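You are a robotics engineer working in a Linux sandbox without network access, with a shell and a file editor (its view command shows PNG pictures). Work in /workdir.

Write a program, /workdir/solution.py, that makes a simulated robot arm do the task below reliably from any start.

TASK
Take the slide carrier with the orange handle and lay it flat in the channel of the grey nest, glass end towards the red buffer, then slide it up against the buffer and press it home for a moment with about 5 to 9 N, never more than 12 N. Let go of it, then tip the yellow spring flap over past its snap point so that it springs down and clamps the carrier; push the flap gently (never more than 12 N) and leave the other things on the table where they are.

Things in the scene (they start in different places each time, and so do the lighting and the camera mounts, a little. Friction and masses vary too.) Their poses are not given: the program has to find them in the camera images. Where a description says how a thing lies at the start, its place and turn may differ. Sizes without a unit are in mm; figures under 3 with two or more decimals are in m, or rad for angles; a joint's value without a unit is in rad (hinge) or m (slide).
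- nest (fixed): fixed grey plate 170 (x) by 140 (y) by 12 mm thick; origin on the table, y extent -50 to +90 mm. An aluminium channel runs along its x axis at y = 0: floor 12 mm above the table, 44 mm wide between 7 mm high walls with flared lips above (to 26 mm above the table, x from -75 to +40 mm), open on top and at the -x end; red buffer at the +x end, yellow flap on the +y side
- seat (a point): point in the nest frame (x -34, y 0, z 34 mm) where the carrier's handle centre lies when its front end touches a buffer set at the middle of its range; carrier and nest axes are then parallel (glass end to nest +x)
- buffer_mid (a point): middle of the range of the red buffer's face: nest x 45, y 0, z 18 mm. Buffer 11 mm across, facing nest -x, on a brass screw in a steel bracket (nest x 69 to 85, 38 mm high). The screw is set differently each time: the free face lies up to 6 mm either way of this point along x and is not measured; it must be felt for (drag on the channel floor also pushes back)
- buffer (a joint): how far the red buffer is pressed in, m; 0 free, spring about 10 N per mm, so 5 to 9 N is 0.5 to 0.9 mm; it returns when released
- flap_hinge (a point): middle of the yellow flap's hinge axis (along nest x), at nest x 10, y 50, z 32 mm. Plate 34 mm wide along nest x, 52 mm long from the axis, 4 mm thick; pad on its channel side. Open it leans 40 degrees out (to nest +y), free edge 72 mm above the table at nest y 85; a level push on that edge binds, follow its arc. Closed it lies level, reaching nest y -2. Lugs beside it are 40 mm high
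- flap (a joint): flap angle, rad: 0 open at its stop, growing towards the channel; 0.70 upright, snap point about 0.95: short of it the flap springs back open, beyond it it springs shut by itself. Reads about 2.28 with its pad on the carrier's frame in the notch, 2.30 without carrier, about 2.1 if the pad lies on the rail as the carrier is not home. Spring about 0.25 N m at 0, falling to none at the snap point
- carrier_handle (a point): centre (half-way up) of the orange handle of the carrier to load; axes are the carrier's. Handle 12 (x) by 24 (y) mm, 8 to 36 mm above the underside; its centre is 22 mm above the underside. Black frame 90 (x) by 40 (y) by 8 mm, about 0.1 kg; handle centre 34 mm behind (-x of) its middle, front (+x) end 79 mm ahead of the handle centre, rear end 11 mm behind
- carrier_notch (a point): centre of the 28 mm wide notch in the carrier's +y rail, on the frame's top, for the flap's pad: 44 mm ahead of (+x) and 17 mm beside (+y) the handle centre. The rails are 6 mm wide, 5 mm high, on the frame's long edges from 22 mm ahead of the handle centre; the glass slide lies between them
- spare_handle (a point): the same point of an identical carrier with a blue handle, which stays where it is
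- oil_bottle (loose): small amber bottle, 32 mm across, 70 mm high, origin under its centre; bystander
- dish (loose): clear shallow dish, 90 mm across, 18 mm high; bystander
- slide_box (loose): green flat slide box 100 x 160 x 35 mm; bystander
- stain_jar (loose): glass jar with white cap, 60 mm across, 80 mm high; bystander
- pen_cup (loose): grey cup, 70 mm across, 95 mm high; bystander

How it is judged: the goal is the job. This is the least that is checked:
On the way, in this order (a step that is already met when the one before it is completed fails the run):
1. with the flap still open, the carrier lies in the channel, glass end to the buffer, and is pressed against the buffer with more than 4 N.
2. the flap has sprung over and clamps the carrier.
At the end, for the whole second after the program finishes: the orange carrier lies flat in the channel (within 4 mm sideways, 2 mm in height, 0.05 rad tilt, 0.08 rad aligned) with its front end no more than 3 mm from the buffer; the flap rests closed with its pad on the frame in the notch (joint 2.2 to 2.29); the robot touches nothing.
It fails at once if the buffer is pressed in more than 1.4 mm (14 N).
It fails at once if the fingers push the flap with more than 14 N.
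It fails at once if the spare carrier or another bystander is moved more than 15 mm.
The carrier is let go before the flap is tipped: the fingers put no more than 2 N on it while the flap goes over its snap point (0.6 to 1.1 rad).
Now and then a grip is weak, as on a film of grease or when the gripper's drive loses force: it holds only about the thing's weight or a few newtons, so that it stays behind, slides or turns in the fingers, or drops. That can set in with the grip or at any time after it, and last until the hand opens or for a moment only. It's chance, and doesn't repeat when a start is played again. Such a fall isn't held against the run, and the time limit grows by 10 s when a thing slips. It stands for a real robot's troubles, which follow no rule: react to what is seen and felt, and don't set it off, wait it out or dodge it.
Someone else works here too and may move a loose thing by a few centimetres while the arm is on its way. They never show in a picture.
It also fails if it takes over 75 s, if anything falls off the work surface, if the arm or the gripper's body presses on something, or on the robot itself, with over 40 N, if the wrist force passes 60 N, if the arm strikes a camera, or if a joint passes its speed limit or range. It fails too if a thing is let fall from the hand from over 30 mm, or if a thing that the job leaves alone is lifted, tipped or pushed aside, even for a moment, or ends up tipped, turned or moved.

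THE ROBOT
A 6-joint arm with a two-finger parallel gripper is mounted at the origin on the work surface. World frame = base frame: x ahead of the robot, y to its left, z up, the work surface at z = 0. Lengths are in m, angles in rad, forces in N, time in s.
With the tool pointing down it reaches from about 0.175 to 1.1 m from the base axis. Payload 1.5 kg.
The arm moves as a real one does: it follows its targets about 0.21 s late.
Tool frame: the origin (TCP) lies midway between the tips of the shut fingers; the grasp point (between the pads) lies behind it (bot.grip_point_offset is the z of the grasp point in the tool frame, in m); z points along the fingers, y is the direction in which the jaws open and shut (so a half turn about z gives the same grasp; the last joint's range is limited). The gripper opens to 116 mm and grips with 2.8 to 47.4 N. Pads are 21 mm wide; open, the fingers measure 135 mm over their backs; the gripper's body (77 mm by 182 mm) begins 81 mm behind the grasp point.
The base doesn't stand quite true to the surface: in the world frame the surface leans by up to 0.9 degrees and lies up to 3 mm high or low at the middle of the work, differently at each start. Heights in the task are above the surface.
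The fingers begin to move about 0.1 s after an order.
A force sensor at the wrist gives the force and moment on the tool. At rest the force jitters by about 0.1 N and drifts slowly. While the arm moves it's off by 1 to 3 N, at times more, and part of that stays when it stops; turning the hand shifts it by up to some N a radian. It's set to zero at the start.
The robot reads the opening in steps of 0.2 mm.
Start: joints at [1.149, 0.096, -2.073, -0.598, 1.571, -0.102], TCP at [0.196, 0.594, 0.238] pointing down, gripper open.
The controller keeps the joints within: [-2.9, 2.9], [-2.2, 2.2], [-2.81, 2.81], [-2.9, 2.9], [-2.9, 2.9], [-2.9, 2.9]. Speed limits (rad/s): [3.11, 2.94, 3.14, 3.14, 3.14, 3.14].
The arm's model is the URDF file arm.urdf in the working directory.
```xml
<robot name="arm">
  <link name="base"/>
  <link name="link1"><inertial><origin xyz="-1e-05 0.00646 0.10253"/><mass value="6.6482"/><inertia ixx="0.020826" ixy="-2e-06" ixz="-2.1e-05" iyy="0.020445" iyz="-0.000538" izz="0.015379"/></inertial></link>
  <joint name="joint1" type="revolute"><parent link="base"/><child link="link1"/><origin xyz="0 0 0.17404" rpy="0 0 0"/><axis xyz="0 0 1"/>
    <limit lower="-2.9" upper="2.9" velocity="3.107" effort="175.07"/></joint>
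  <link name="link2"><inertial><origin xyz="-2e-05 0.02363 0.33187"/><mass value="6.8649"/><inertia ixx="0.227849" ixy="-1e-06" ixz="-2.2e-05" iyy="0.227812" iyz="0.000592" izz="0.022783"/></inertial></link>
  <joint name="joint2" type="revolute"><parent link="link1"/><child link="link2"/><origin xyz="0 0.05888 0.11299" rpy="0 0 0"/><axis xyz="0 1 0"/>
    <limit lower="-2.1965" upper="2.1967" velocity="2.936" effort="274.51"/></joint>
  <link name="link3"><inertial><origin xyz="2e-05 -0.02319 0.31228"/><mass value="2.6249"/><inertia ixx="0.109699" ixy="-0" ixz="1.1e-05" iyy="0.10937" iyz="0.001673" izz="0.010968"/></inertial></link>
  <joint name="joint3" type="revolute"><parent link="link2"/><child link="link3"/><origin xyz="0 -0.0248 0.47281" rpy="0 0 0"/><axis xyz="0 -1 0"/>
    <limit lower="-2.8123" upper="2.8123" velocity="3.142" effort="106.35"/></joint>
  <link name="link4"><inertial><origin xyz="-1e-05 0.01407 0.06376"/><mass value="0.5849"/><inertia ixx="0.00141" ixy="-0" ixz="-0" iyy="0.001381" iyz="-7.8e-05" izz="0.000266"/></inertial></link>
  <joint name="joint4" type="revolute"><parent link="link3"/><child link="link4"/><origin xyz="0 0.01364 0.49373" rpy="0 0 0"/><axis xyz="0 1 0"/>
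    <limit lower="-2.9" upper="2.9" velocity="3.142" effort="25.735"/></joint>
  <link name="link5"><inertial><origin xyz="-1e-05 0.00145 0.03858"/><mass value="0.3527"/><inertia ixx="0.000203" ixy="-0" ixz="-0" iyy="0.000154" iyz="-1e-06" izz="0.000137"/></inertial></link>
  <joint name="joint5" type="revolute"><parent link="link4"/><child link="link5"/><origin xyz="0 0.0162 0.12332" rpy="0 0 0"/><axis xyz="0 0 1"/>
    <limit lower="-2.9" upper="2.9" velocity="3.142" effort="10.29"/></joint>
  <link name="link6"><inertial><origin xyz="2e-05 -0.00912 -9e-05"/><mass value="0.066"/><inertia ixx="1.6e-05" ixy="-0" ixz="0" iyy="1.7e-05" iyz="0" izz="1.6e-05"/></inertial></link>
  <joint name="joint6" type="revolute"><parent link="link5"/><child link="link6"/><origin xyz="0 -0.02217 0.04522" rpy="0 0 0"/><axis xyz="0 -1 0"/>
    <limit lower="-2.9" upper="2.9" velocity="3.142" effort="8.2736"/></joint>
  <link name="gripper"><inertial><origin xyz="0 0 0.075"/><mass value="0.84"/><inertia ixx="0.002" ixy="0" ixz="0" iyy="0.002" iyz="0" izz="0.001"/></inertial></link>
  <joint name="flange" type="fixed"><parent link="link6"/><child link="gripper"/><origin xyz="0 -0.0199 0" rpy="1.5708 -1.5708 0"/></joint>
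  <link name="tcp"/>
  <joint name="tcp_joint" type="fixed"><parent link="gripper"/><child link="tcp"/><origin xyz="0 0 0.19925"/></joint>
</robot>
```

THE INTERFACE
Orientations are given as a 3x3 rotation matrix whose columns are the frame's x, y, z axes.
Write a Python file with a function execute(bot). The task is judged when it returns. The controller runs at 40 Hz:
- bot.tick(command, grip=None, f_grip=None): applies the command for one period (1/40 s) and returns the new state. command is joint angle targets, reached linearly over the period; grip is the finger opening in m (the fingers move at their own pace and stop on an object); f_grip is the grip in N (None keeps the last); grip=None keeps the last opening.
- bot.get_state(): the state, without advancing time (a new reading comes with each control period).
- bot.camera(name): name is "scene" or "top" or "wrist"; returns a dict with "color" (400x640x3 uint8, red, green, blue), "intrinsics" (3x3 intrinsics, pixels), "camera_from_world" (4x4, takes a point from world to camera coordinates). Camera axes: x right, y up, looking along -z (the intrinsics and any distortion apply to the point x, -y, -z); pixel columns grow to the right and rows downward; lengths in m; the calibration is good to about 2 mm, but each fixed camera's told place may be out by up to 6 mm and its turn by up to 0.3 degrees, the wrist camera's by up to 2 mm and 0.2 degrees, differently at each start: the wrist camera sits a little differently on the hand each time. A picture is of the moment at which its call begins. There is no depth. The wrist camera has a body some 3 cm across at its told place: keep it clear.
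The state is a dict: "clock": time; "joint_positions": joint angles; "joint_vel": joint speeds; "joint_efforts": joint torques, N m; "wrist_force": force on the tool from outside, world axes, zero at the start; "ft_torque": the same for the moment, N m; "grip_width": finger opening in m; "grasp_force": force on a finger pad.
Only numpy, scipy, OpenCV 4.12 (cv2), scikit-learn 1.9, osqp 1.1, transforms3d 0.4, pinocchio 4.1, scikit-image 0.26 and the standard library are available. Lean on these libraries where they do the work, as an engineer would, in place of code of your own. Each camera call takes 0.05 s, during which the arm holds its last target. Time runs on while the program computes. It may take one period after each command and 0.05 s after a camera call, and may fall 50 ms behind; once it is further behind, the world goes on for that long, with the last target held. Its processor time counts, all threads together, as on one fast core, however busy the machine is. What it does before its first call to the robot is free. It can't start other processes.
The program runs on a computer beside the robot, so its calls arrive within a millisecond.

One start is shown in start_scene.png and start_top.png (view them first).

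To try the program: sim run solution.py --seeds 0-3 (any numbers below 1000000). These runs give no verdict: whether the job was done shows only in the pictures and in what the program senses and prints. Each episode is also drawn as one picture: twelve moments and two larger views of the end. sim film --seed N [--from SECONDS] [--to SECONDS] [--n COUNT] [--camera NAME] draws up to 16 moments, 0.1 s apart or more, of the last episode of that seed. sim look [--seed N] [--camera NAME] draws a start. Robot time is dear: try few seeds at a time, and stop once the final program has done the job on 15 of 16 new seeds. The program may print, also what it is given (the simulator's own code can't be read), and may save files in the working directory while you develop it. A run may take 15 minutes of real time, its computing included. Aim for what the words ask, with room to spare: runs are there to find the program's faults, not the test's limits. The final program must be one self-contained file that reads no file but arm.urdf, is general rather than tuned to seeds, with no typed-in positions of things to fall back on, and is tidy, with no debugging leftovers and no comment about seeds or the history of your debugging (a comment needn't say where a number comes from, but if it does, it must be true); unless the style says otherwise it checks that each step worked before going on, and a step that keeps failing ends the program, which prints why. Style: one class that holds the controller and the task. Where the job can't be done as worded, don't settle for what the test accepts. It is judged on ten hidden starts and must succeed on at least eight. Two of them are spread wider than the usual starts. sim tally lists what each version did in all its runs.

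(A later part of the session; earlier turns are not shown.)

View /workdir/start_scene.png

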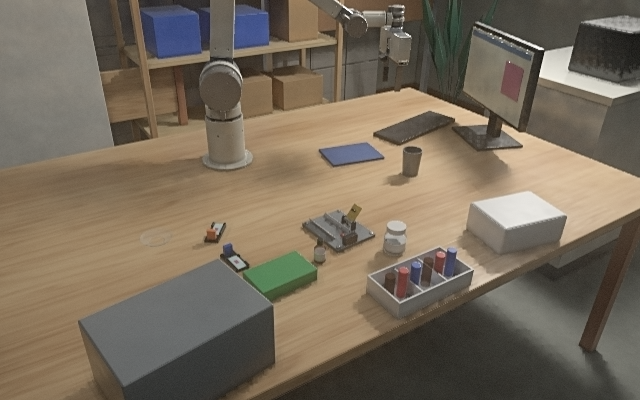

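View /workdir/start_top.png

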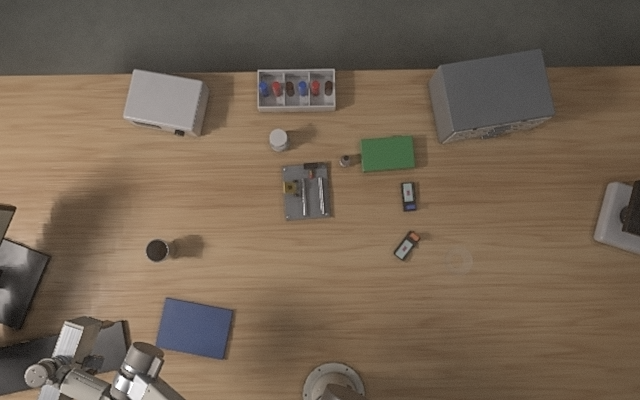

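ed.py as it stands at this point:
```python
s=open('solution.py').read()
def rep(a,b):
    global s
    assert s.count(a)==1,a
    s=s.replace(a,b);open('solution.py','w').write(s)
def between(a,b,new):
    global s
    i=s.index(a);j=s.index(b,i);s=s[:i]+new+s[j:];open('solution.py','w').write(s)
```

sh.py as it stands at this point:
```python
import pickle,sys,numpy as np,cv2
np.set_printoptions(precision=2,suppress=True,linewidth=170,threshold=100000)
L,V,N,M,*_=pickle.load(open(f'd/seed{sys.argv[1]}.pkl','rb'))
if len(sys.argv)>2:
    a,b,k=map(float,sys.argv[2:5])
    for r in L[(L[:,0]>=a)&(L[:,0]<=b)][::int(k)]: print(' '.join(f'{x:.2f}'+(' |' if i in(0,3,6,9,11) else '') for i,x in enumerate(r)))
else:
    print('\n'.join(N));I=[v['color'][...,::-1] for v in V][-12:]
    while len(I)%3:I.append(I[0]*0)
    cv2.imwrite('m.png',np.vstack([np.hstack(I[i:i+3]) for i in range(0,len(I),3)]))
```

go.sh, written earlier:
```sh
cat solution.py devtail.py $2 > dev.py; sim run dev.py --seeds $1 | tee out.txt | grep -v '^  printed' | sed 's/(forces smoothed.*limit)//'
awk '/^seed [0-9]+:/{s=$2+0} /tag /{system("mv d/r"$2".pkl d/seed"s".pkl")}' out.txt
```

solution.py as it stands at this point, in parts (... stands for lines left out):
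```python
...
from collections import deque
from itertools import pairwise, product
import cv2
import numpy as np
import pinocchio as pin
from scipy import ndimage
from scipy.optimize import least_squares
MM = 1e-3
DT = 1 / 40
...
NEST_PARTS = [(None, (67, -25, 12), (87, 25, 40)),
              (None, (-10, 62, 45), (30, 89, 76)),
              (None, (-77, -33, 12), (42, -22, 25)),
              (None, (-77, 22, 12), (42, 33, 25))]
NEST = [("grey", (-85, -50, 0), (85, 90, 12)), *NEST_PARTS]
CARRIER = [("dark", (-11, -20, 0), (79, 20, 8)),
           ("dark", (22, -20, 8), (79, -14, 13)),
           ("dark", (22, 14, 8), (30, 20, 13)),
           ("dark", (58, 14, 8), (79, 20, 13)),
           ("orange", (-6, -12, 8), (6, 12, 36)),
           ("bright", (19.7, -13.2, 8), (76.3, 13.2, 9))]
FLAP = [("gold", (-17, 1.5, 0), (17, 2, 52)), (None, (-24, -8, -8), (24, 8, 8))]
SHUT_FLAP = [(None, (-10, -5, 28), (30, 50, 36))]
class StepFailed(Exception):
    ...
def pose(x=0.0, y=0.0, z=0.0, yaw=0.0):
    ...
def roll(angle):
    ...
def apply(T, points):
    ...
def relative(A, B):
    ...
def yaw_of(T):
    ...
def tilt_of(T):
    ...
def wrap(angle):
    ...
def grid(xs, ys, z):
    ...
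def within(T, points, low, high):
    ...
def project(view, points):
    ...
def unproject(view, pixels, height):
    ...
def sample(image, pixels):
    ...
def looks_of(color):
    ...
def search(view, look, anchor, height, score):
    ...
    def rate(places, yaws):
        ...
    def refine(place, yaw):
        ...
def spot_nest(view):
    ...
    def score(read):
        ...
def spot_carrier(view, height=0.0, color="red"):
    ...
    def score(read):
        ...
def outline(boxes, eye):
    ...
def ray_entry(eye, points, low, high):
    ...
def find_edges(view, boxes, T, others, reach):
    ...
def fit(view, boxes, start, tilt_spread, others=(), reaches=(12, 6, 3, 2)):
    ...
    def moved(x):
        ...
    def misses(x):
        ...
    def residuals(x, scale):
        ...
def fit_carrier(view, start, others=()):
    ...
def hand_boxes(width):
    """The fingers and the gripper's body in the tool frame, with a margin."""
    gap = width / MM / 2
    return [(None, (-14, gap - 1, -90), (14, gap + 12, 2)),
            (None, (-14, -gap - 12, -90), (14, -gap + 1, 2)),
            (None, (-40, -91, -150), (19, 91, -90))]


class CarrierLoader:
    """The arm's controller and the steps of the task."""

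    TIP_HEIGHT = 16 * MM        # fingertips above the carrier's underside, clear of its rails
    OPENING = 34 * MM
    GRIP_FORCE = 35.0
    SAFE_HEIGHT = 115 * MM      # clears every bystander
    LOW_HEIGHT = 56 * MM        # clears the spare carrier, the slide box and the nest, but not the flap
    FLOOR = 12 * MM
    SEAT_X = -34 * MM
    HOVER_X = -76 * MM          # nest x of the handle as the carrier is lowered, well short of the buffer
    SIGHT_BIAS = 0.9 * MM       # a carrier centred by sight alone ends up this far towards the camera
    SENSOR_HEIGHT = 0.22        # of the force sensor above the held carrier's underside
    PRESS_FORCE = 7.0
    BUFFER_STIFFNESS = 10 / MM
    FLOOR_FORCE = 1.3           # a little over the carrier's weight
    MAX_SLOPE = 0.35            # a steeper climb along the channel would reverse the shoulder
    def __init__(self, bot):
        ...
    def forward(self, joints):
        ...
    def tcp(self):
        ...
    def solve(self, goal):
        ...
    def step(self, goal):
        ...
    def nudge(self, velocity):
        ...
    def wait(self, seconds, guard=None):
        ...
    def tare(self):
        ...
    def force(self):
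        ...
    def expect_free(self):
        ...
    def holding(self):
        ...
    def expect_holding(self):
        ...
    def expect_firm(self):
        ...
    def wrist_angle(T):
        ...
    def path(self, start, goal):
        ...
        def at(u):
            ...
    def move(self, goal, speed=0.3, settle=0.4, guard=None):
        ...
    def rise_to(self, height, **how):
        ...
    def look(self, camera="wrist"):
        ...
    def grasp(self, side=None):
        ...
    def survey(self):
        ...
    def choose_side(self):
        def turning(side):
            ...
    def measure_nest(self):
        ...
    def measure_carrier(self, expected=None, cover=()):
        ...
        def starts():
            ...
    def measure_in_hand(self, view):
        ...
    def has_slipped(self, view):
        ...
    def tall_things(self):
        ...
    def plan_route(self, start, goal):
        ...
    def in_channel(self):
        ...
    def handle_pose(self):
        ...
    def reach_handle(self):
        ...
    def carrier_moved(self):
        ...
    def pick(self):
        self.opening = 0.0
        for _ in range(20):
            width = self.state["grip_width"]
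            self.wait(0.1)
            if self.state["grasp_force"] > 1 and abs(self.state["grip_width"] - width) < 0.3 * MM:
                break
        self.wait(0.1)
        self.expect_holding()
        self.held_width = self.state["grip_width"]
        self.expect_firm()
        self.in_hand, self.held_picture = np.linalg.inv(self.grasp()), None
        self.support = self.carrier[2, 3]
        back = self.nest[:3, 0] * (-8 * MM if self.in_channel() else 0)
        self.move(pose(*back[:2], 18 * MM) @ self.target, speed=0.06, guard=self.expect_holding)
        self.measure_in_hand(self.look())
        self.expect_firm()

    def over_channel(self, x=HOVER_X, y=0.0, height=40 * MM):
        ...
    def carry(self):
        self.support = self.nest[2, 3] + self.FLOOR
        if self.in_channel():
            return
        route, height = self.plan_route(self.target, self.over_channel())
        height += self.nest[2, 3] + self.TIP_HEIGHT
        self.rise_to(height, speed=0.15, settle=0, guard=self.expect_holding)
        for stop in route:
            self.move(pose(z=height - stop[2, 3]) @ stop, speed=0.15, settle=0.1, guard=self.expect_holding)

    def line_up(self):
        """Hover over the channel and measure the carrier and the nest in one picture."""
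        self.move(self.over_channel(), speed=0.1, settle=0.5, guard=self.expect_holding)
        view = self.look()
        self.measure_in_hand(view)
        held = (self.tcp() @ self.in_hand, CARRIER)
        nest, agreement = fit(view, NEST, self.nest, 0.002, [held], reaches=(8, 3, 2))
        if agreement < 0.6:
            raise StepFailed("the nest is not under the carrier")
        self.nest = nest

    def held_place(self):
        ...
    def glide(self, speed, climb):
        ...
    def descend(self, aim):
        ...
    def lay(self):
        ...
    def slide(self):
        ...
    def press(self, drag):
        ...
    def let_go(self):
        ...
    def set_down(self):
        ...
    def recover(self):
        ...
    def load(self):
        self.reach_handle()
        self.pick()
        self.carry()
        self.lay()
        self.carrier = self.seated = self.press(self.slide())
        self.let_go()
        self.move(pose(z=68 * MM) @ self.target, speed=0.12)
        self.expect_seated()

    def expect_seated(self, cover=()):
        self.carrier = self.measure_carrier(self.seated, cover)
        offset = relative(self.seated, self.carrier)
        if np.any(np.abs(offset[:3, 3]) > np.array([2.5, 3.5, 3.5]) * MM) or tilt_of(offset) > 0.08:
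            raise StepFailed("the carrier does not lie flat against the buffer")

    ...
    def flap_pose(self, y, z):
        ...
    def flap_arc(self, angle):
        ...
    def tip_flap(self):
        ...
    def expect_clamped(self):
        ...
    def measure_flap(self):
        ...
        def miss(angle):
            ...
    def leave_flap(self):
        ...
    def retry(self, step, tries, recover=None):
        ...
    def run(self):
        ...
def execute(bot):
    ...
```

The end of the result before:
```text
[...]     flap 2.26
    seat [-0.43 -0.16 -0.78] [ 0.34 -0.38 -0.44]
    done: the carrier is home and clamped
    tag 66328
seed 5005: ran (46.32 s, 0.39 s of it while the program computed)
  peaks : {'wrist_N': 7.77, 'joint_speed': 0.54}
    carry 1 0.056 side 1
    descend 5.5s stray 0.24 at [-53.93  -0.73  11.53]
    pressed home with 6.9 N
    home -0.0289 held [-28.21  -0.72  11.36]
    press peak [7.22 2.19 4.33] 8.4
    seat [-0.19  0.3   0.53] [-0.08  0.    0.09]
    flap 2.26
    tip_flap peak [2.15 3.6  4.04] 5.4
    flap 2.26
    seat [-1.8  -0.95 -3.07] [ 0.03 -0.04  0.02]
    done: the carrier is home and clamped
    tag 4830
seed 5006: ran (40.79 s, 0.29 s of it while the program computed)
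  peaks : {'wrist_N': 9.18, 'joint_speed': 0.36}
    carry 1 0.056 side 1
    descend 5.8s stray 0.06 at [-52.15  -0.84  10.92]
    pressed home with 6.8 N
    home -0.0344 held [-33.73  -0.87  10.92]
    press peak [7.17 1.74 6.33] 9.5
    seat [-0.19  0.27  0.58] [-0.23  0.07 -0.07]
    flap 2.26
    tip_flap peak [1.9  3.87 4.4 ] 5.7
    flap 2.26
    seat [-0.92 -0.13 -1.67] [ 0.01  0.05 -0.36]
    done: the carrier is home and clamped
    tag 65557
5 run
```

```bash
cd /workdir; python - <<'E'
from ed import *
rep('''        if np.any(np.abs(offset[:3, 3]) > np.array([2.5, 3.5, 3.5]) * MM) or tilt_of(offset) > 0.08:
''','''        along, aside, up = offset[:3, 3] / MM
        if abs(along) > 2.5 or abs(aside) > 3.5 or up > 3.5 or tilt_of(offset) > 0.08:
''')
E
cat > fault2.py <<'E'

_d=Dev.descend;CNT=[0]
def descend(s,aim):
    CNT[0]+=1;tag=int(abs(VIEWS[0]['camera_from_world'][0,3])*1e7)%100000;print('aim',aim)
    if tag==66328: return _d(s,aim-0.0025)
    if CNT[0]==1:
        _d(s,aim+0.0025);s.support=None;raise StepFailed('forced release on the ledge')
    return _d(s,aim)
Dev.descend=descend
E
bash go.sh 5001,5004 fault2.py | grep -v drawn
```

```text
seed 5001: ran (66.63 s, 3.0 s of it while the program computed)
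  peaks : {'wrist_N': 7.28, 'joint_speed': 0.34}
    carry 1 0.056 side 1
    aim 0.0
    descend 2.9s stray 0.14 at [-62.34   1.75  18.37]
    load at 17.8 s: forced release on the ledge
    load at 26.7 s: the carrier has slipped in the fingers
    aim 0.0
    descend 4.9s stray 0.05 at [-55.78  -0.85  12.7 ]
    pressed home with 6.7 N
    home -0.0303 held [-29.59  -0.9   12.51]
    press peak [6.83 0.94 3.92] 7.9
    seat [-0.08 -0.11  0.35] [0.01 0.04 0.29]
    flap 2.28
    tip_flap peak [1.99 4.1  4.27] 5.9
    flap 2.28
    seat [-0.67 -0.14 -0.14] [0.5  0.64 0.13]
    done: the carrier is home and clamped
    tag 76915
seed 5004: ran (40.82 s, 0.99 s of it while the program computed)
  peaks : {'wrist_N': 9.15, 'joint_speed': 0.36}
    carry 1 0.056 side 1
    aim 0.0
    descend 5.8s stray 0.05 at [-52.67  -3.34  11.09]
    pressed home with 6.7 N
    home -0.0393 held [-38.62  -3.36  11.  ]
    press peak [7.06 0.9  6.38] 9.5
    seat [-0.15 -2.01  0.67] [ 0.01 -0.42 -0.11]
    flap 2.26
    tip_flap peak [1.58 4.15 4.31] 5.9
    flap 2.28
    seat [-0.65 -2.71 -1.16] [ 0.05 -0.07 -0.22]
    done: the carrier is home and clamped
    tag 66328
2 run
```

```bash
cd /workdir; python sh.py 5001 | grep -B7 inhand | sed -n 17,40p; cat > fault2.py <<'E'

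_d=Dev.descend;CNT=[0]
def descend(s,aim):
    CNT[0]+=1;print('aim',aim)
    return _d(s,aim+0.0024*s.side)
Dev.descend=descend
def slide(s):
    W=[]
    for _ in range(20):s.nudge([0,0,3])
    s.wait(1)
    for d in (s.side,-s.side):
        for _ in range(400):
            s.nudge([0,d*1.2,0])
            if -d*s.force()[1]>3:break
        W.append(s.held_place()[1]*1e3)
    print('side',s.side,'walls',np.array(W),'centre',np.mean(W),s.force());s.recover=lambda:None;raise SystemExit
Dev.slide=slide
_r=Dev.run
def run(s):
    try:_r(s)
    except SystemExit:pass
Dev.run=run
E
bash go.sh 7,18,5003,1 fault2.py | grep -v drawn
```

```text
  inhand [ 0.89 -0.26  0.36] [-0.06  0.15  0.17]
--
  in nest [-74.     2.83  15.76] [ 0.12 -8.63  0.11]
pick 35.23 side 1
measure_in_hand 37.03 side 1
  v14 fit dark 0.005 [508.04 267.75  33.91] [ 0.52 -9.09  2.87] q=0.72
  v14 fit dark 0.03 [507.6  266.04  34.11] [-0.26 -0.48  1.07] q=0.54
  v14 fit dark 0.03 [507.92 268.68  34.43] [  0.68 -12.69   2.48] q=0.70
  v14 fit dark 0.3 [508.01 268.01  34.46] [ 0.99 -9.65  2.71] q=0.72
  inhand [ 1.1  -0.23 -0.19] [ 0.09 -0.1   0.14]
carry 37.03 side 1
lay 37.03 side 1
measure_in_hand 38.12 side 1
has_slipped 38.12 side 1
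  v15 fit dark 0.005 [516.87 264.17  39.16] [-0.21 -0.51  2.55] q=0.96
  inhand [ 1.12 -0.47 -0.45] [ 0.1 -0.1  0. ]
seed 7: ran (28.22 s, 0.44 s of it while the program computed)
  peaks : {'wrist_N': 5.36, 'joint_speed': 0.52}
    carry 1 0.056 side -1
    aim 0.0
    descend 5.5s stray 0.07 at [-53.25  -1.44  11.47]
    side -1 walls [-1.95  1.93] centre -0.006218640023680666 [ 0.3  -3.06  0.14]
    tag 70175
seed 18: ran (30.25 s, 0.33 s of it while the program computed)
  peaks : {'wrist_N': 5.63, 'joint_speed': 0.55}; upsets: ['carrier was moved 35 mm at 5.2 s']
    carry 1 0.056 side -1
    aim 0.0
    descend 6.1s stray 0.07 at [-51.55  -1.4   10.28]
    side -1 walls [-1.51  2.55] centre 0.5216862383078866 [-0.29 -3.01  0.19]
    tag 7476
seed 5003: ran (32.62 s, 0.45 s of it while the program computed)
  peaks : {'wrist_N': 6.43, 'joint_speed': 0.31}; upsets: ['carrier was moved 25 mm at 3.5 s']
    carry 1 0.056 side 1
    aim 0.0
    descend 2.7s stray 0.2 at [-63.27   1.71  18.74]
    the carrier met a wall of the channel; lining up again
    aim -0.0012
    descend 5.3s stray 0.12 at [-54.25   0.43  11.89]
    side 1 walls [ 0.98 -3.11] centre -1.0651287115345132 [-0.16  3.17 -0.47]
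    tag 72517
seed 1: ran (35.58 s, 0.53 s of it while the program computed)
  peaks : {'wrist_N': 6.06, 'joint_speed': 0.42}
    carry 1 0.056 side 1
    load at 10.7 s: the carrier is not in the fingers
    carry 1 0.056 side 1
    aim 0.0
    descend 4.7s stray 0.05 at [-56.35   1.48  13.2 ]
    side 1 walls [ 1.73 -2.31] centre -0.28937123103450313 [0.02 3.06 0.61]
    tag 43969
4 run
```

```bash
cd /workdir; python - <<'E'
from ed import *
rep("SIGHT_BIAS = 0.9 * MM       # a carrier centred by sight alone ends up this far","SIGHT_BIAS = 0.8 * MM       # a carrier centred by sight alone ends up about this far")
E
python sh.py 5001 | grep -E 'v10 |in nest|inhand|^pick|^recover'; python sh.py 5001 25 27 6
```

```text
  in nest [-136.21 -412.22   -2.99] [  0.23   0.43 -52.15]
  in nest [-136.65 -412.4    -2.73] [  0.19   0.6  -51.83]
  in nest [-136.96 -412.57   -2.56] [  0.2    0.65 -51.73]
pick 8.12 side 1
  inhand [ 1.09 -0.34 -0.01] [-0.01  0.03  0.07]
  inhand [ 0.89 -0.26  0.36] [-0.06  0.15  0.17]
recover 17.76 side 1
  in nest [-61.31   1.57  15.92] [0.34 0.4  0.13]
  in nest [-61.3    3.16  15.95] [ 0.06 -8.79 -0.23]
  in nest [-61.37   3.22  15.91] [ 0.08 -8.86  0.14]
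pick 24.39 side 1
  v10 fit dark 0.005 [518.17 271.18  40.18] [ 0.45 -9.3   2.1 ] q=0.65
  v10 fit dark 0.03 [517.99 271.01  42.48] [ 2.11 -2.5   2.01] q=0.66
  v10 fit dark 0.03 [517.81 273.04  46.56] [  3.81 -17.06   1.3 ] q=0.66
  v10 fit dark 0.3 [517.9  271.66  43.43] [ 3.07 -8.81  1.82] q=0.76
recover 26.66 side 1
  in nest [-73.9    3.22  16.39] [ 0.33 -8.47 -0.38]
  in nest [-74.1    3.09  16.33] [ 0.33 -8.52  0.09]
  in nest [-74.     2.83  15.76] [ 0.12 -8.63  0.11]
pick 35.23 side 1
  inhand [ 1.1  -0.23 -0.19] [ 0.09 -0.1   0.14]
  inhand [ 1.12 -0.47 -0.45] [ 0.1 -0.1  0. ]
  in nest [-30.34  -0.11  12.35] [0.01 0.04 0.29]
  in nest [-30.92  -0.14  11.86] [0.5  0.64 0.13]
25.01 | -66.28 0.73 31.77 | -66.28 0.74 31.79 | -0.49 0.13 -0.06 | 34.03 0.00 | -0.12 -0.00 -0.01
25.16 | -66.28 0.73 31.77 | -66.28 0.72 31.77 | -0.46 0.28 -0.07 | 28.73 0.00 | -0.12 0.01 0.00
25.31 | -66.28 0.73 31.77 | -66.30 0.73 31.77 | -0.53 -0.13 0.20 | 11.93 35.00 | -0.13 0.03 0.00
25.46 | -66.28 0.73 31.77 | -66.28 0.73 31.77 | -0.37 0.14 -0.09 | 11.93 35.00 | -0.13 0.01 0.00
25.61 | -66.29 0.73 31.78 | -66.28 0.73 31.78 | -0.39 0.03 -0.06 | 11.93 35.00 | -0.12 0.01 -0.00
25.76 | -67.18 0.74 33.82 | -66.28 0.73 31.77 | -0.37 0.09 -0.05 | 11.93 35.00 | -0.13 0.01 -0.00
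25.91 | -69.96 0.80 40.17 | -66.77 0.60 31.74 | 0.65 0.51 2.83 | 11.93 35.00 | -0.09 -0.15 -0.01
26.06 | -72.93 0.86 46.96 | -70.00 -0.20 35.56 | -0.24 0.05 -2.10 | 11.93 35.00 | -0.16 0.04 0.01
26.21 | -74.15 0.88 49.75 | -71.59 -0.53 44.10 | -0.09 -0.07 -0.47 | 11.93 35.00 | -0.15 0.04 -0.01
26.36 | -74.18 0.88 49.81 | -72.40 -0.71 49.07 | -0.02 -0.70 -1.20 | 11.93 35.00 | -0.15 0.04 0.00
26.51 | -74.18 0.88 49.81 | -73.12 -0.86 49.60 | -0.11 0.18 -1.47 | 11.93 35.00 | -0.19 0.03 -0.00
26.66 | -74.18 0.88 49.81 | -73.83 0.00 49.46 | -0.28 0.38 -1.13 | 11.93 35.00 | -0.15 0.04 0.00
26.93 | -74.18 0.88 49.81 | -74.18 0.87 49.73 | -0.13 0.24 -1.16 | 11.93 35.00 | -0.14 0.02 -0.00
```

```bash
cd /workdir; python - <<'E'
from ed import *
rep('''        self.measure_in_hand(self.look())
        self.expect_firm()
''','''        self.expect_firm()
''')
rep('''        self.support = self.nest[2, 3] + self.FLOOR
        if self.in_channel():
            return
        route,''','''        self.measure_in_hand(self.look())
        route,''')
rep('''in one picture."""
''','''in one picture."""
        self.support = self.nest[2, 3] + self.FLOOR
''')
rep("        self.carry()\n","        if not self.in_channel():\n            self.carry()\n")
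E
md5sum solution.py; sim run solution.py --seeds 7100-7107 | tee f1.txt | sed 's/(forces smoothed.*limit)//' | grep -v -e printed: -e drawn
```

```text
0d6b6dc2c4cabc6ee9be844860588c74  solution.py
seed 7100: ran (42.78 s, 0.48 s of it while the program computed)
  peaks : {'wrist_N': 7.06, 'joint_speed': 0.57}; upsets: ['carrier was moved 24 mm at 2.9 s']
    pressed home with 6.8 N
    done: the carrier is home and clamped
seed 7101: ran (39.93 s, 0.53 s of it while the program computed)
  peaks : {'wrist_N': 8.39, 'joint_speed': 0.52}
    pressed home with 6.8 N
    done: the carrier is home and clamped
seed 7102: ran (41.89 s, 0.42 s of it while the program computed)
  peaks : {'wrist_N': 8.77, 'joint_speed': 0.33}; upsets: ['carrier was moved 29 mm at 3.9 s']
    pressed home with 6.8 N
    done: the carrier is home and clamped
seed 7103: ran (44.23 s, 0.82 s of it while the program computed)
  peaks : {'wrist_N': 8.34, 'joint_speed': 0.48}
    pressed home with 6.9 N
    done: the carrier is home and clamped
seed 7104: ran (41.61 s, 0.96 s of it while the program computed)
  peaks : {'wrist_N': 8.42, 'joint_speed': 0.47}
    pressed home with 6.9 N
    done: the carrier is home and clamped
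seed 7105: ran (41.24 s, 0.79 s of it while the program computed)
  peaks : {'wrist_N': 7.52, 'joint_speed': 0.34}; upsets: ['carrier was moved 20 mm at 3.6 s']
    pressed home with 6.6 N
    done: the carrier is home and clamped
seed 7106: ran (43.58 s, 0.46 s of it while the program computed)
  peaks : {'wrist_N': 8.27, 'joint_speed': 0.57}
    pressed home with 6.7 N
    done: the carrier is home and clamped
seed 7107: ran (38.64 s, 1.57 s of it while the program computed)
  peaks : {'wrist_N': 8.12, 'joint_speed': 0.37}
    pressed home with 6.7 N
    done: the carrier is home and clamped
8 run
```

```bash
cd /workdir; md5sum solution.py; sim run solution.py --seeds 7108-7115 | tee f2.txt | sed 's/(forces smoothed.*limit)//' | grep -v -e printed: -e drawn
python - <<'E'
import re,cv2,numpy as np
F=re.findall(r'picture: (\S+)',open('f1.txt').read()+open('f2.txt').read())
I=[cv2.imread(f)[740:1070,60:540] for f in F]
cv2.imwrite('m.png',np.vstack([np.hstack(I[i:i+4]) for i in range(0,16,4)]))
E
```

View /workdir/m.png

```text
0d6b6dc2c4cabc6ee9be844860588c74  solution.py
seed 7108: ran (48.96 s, 0.41 s of it while the program computed)
  peaks : {'wrist_N': 2.05, 'joint_speed': 0.51}
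    load at 11.6 s: the carrier has slipped in the fingers
    load at 22.0 s: the grip has gone slack
    load at 32.5 s: the carrier has slipped in the fingers
    load at 43.0 s: the carrier has slipped in the fingers
    giving up: the carrier has slipped in the fingers
seed 7109: ran (45.58 s, 1.08 s of it while the program computed)
  peaks : {'wrist_N': 8.63, 'joint_speed': 0.48}
    pressed home with 6.8 N
    done: the carrier is home and clamped
seed 7110: ran (43.26 s, 0.58 s of it while the program computed)
  peaks : {'wrist_N': 8.2, 'joint_speed': 0.52}; upsets: ['carrier was moved 19 mm at 4.6 s']
    pressed home with 6.8 N
    done: the carrier is home and clamped
seed 7111: ran (55.84 s, 0.99 s of it while the program computed)
  peaks : {'wrist_N': 8.13, 'joint_speed': 0.39}; upsets: ['carrier was moved 31 mm at 1.9 s']
    load at 8.5 s: the grip has gone slack
    load at 15.5 s: the grip has gone slack
    pressed home with 6.8 N
    done: the carrier is home and clamped
seed 7112: ran (42.4 s, 0.65 s of it while the program computed)
  peaks : {'wrist_N': 8.63, 'joint_speed': 0.53}; upsets: ['carrier was moved 24 mm at 4.1 s']
    pressed home with 6.7 N
    done: the carrier is home and clamped
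seed 7113: ran (46.43 s, 0.5 s of it while the program computed)
  peaks : {'wrist_N': 7.85, 'joint_speed': 0.29}
    load at 8.4 s: the grip has gone slack
    pressed home with 6.7 N
    done: the carrier is home and clamped
seed 7114: ran (37.93 s, 0.53 s of it while the program computed)
  peaks : {'wrist_N': 7.42, 'joint_speed': 0.41}
    pressed home with 7.1 N
    done: the carrier is home and clamped
seed 7115: ran (43.0 s, 1.95 s of it while the program computed)
  peaks : {'wrist_N': 7.4, 'joint_speed': 0.43}; upsets: ['carrier was moved 15 mm at 5.2 s']
    pressed home with 6.7 N
    done: the carrier is home and clamped
8 run
```

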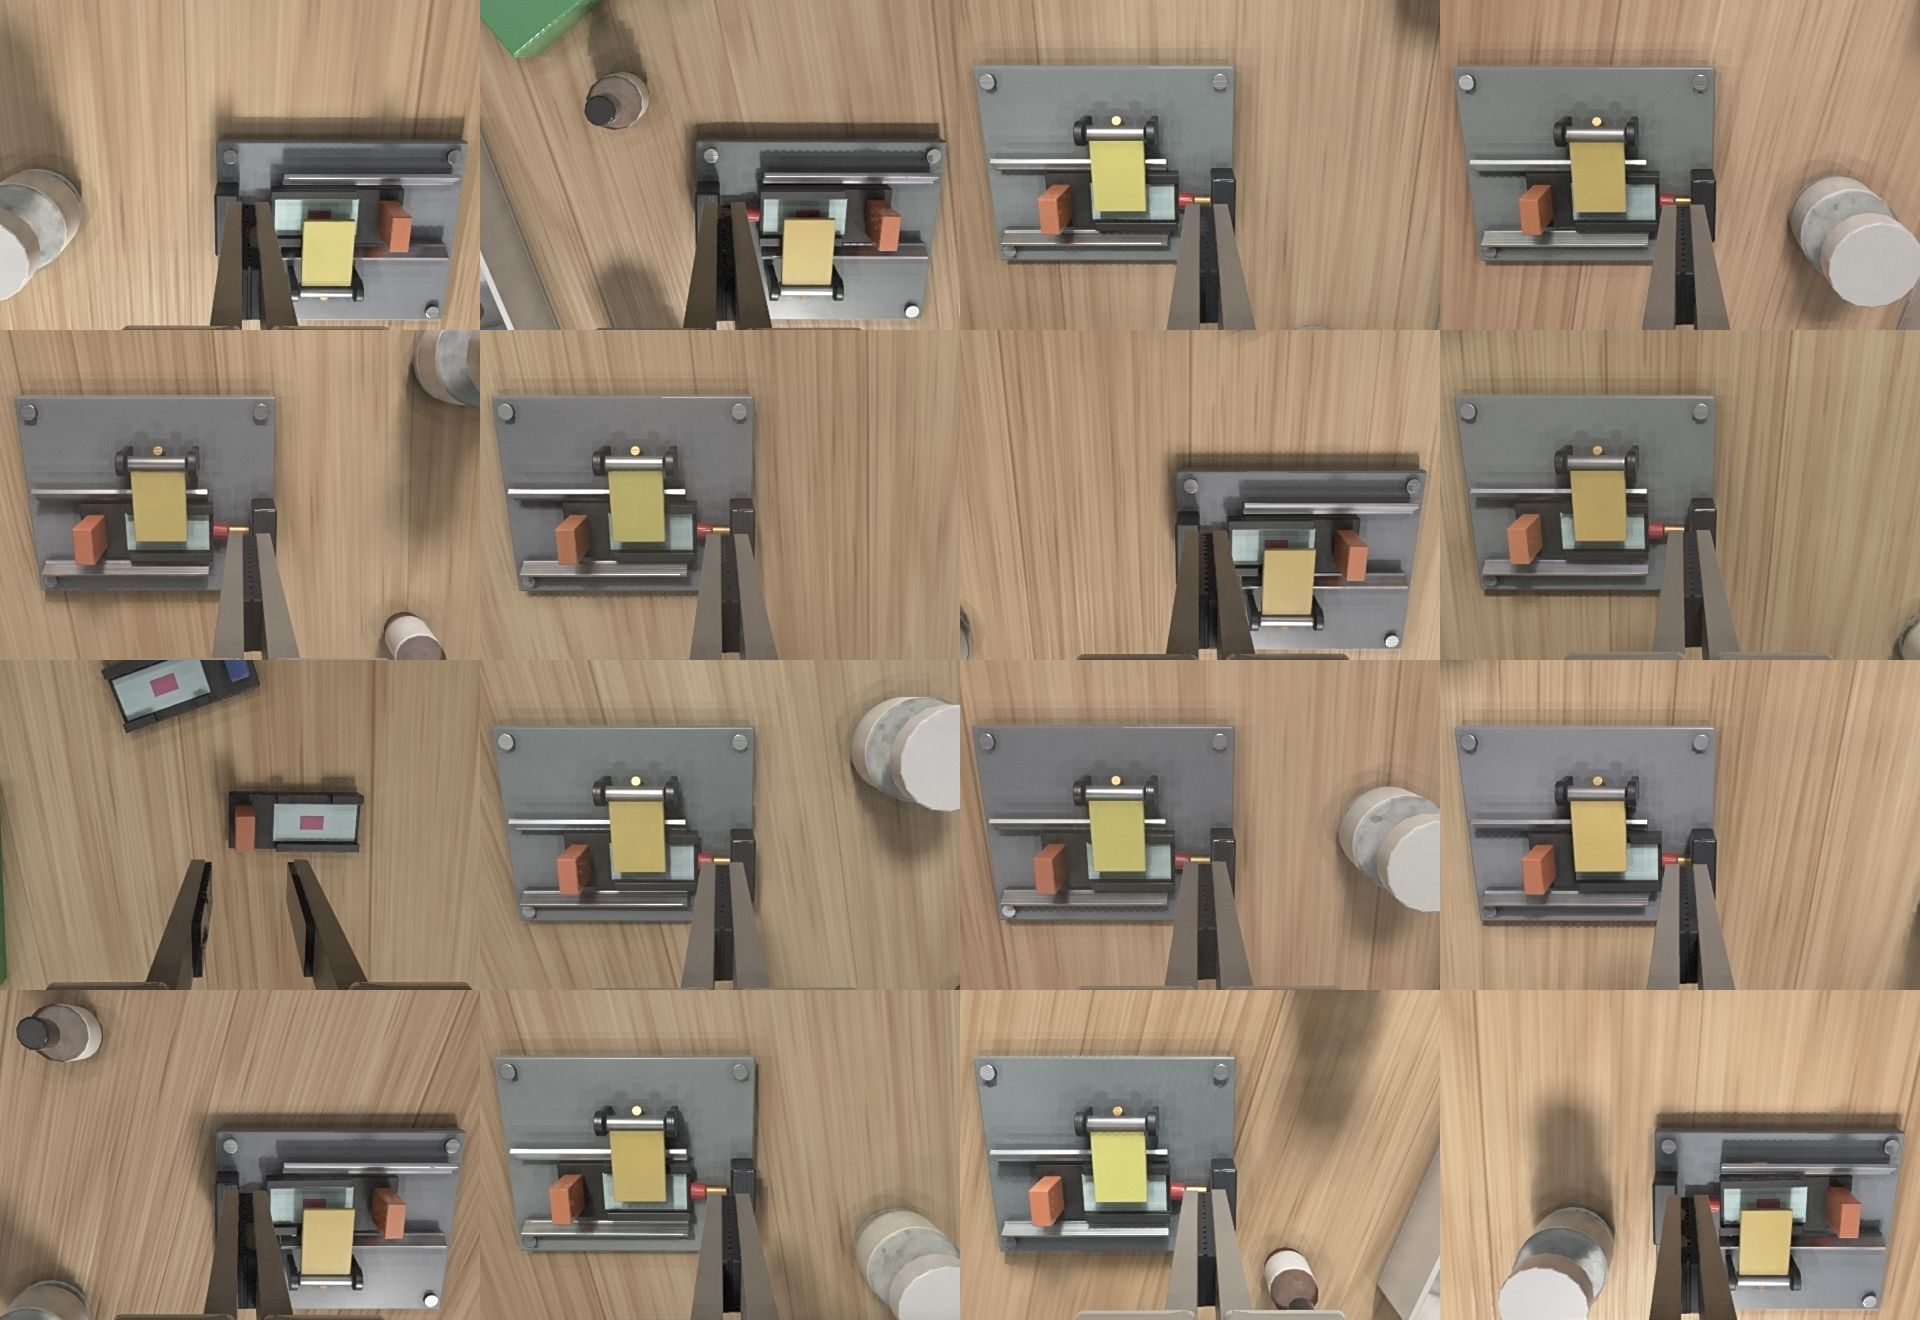

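```bash
cd /workdir; f=$(sim film --seed 7108 --from 10.2 --to 12.2 --n 6 --camera wrist | awk '{print $2}'); cp $f m.png; sim tally | tail -25; mkdir -p dev; mv p0.py p1.py t?.py head.py body.py dev.py devtail.py fault*.py ed.py sh.py go.sh f?.txt out.txt m2.png tops d dev/; md5sum solution.py; grep -n -i -E 'seed|pickle|open\(|debug' solution.py; ls
```

View /workdir/m.png

```text
versions 1-3: 3 runs
version 4, dev.py: 3 runs, on seeds 1-3; peak wrist force 24 N, highest fall 0 mm, largest shift of a thing to be left alone 0 mm
version 5, dev.py: 3 runs, on seeds 1-3; peak wrist force 8 N, highest fall 0 mm, largest shift of a thing to be left alone 0 mm
version 6, dev.py: 5 runs, on seeds 1,14,25,32,44; peak wrist force 8 N, highest fall 0 mm, largest shift of a thing to be left alone 0 mm
version 7, dev.py: 4 runs, on seeds 0-2,14; peak wrist force 9 N, highest fall 72 mm, largest shift of a thing to be left alone 0 mm
version 8, dev.py: 2 runs, on seeds 1-2; peak wrist force 8 N, highest fall 23 mm, largest shift of a thing to be left alone 0 mm
version 9, dev.py: 3 runs, on seeds 6-7,18; peak wrist force 9 N, highest fall 0 mm, largest shift of a thing to be left alone 0 mm
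version 10, solution.py: 8 runs, on seeds 5000-5007; peak wrist force 10 N, highest fall 1 mm, largest shift of a thing to be left alone 0 mm
version 11, dev.py: 2 runs, on seeds 5001,5004; peak wrist force 9 N, highest fall 0 mm, largest shift of a thing to be left alone 0 mm
version 12, dev.py: 5 runs, on seeds 5001,5003-5006; peak wrist force 9 N, highest fall 0 mm, largest shift of a thing to be left alone 0 mm
version 13, dev.py: 2 runs, on seeds 5001,5004; peak wrist force 9 N, highest fall 0 mm, largest shift of a thing to be left alone 0 mm
version 14, dev.py: 4 runs, on seeds 1,7,18,5003; peak wrist force 6 N, highest fall 2 mm, largest shift of a thing to be left alone 0 mm
version 15, solution.py as it stands: 16 runs, on seeds 7100-7115; peak wrist force 9 N, highest fall 3 mm, largest shift of a thing to be left alone 0 mm
0d6b6dc2c4cabc6ee9be844860588c74  solution.py
arm.urdf
dev
m.png
pics
solution.py
start_scene.png
start_top.png
```

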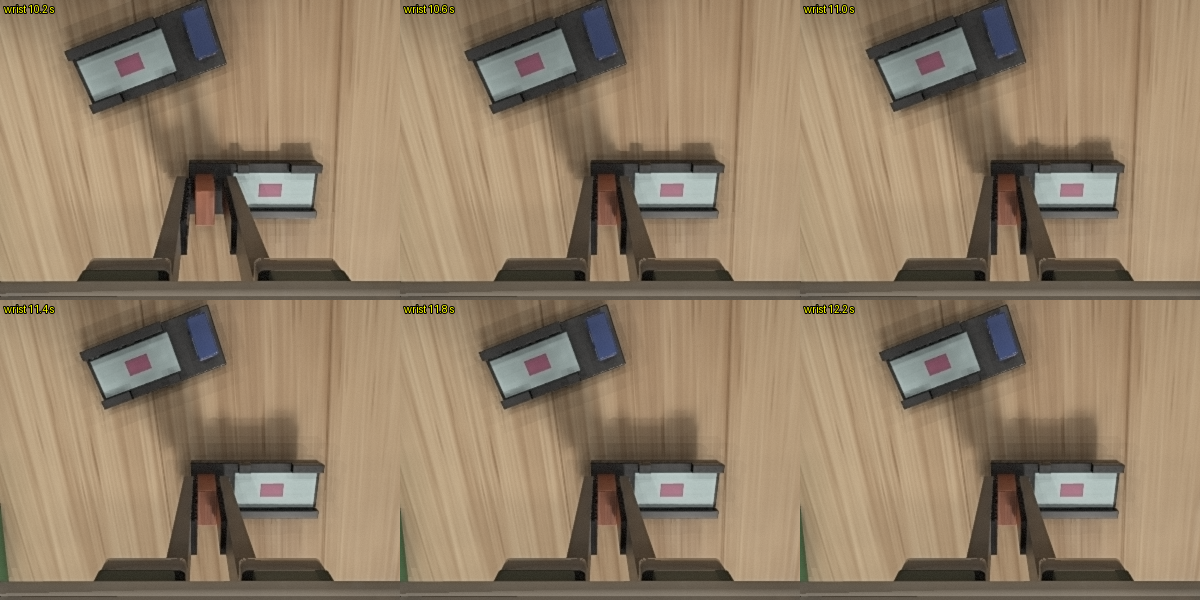

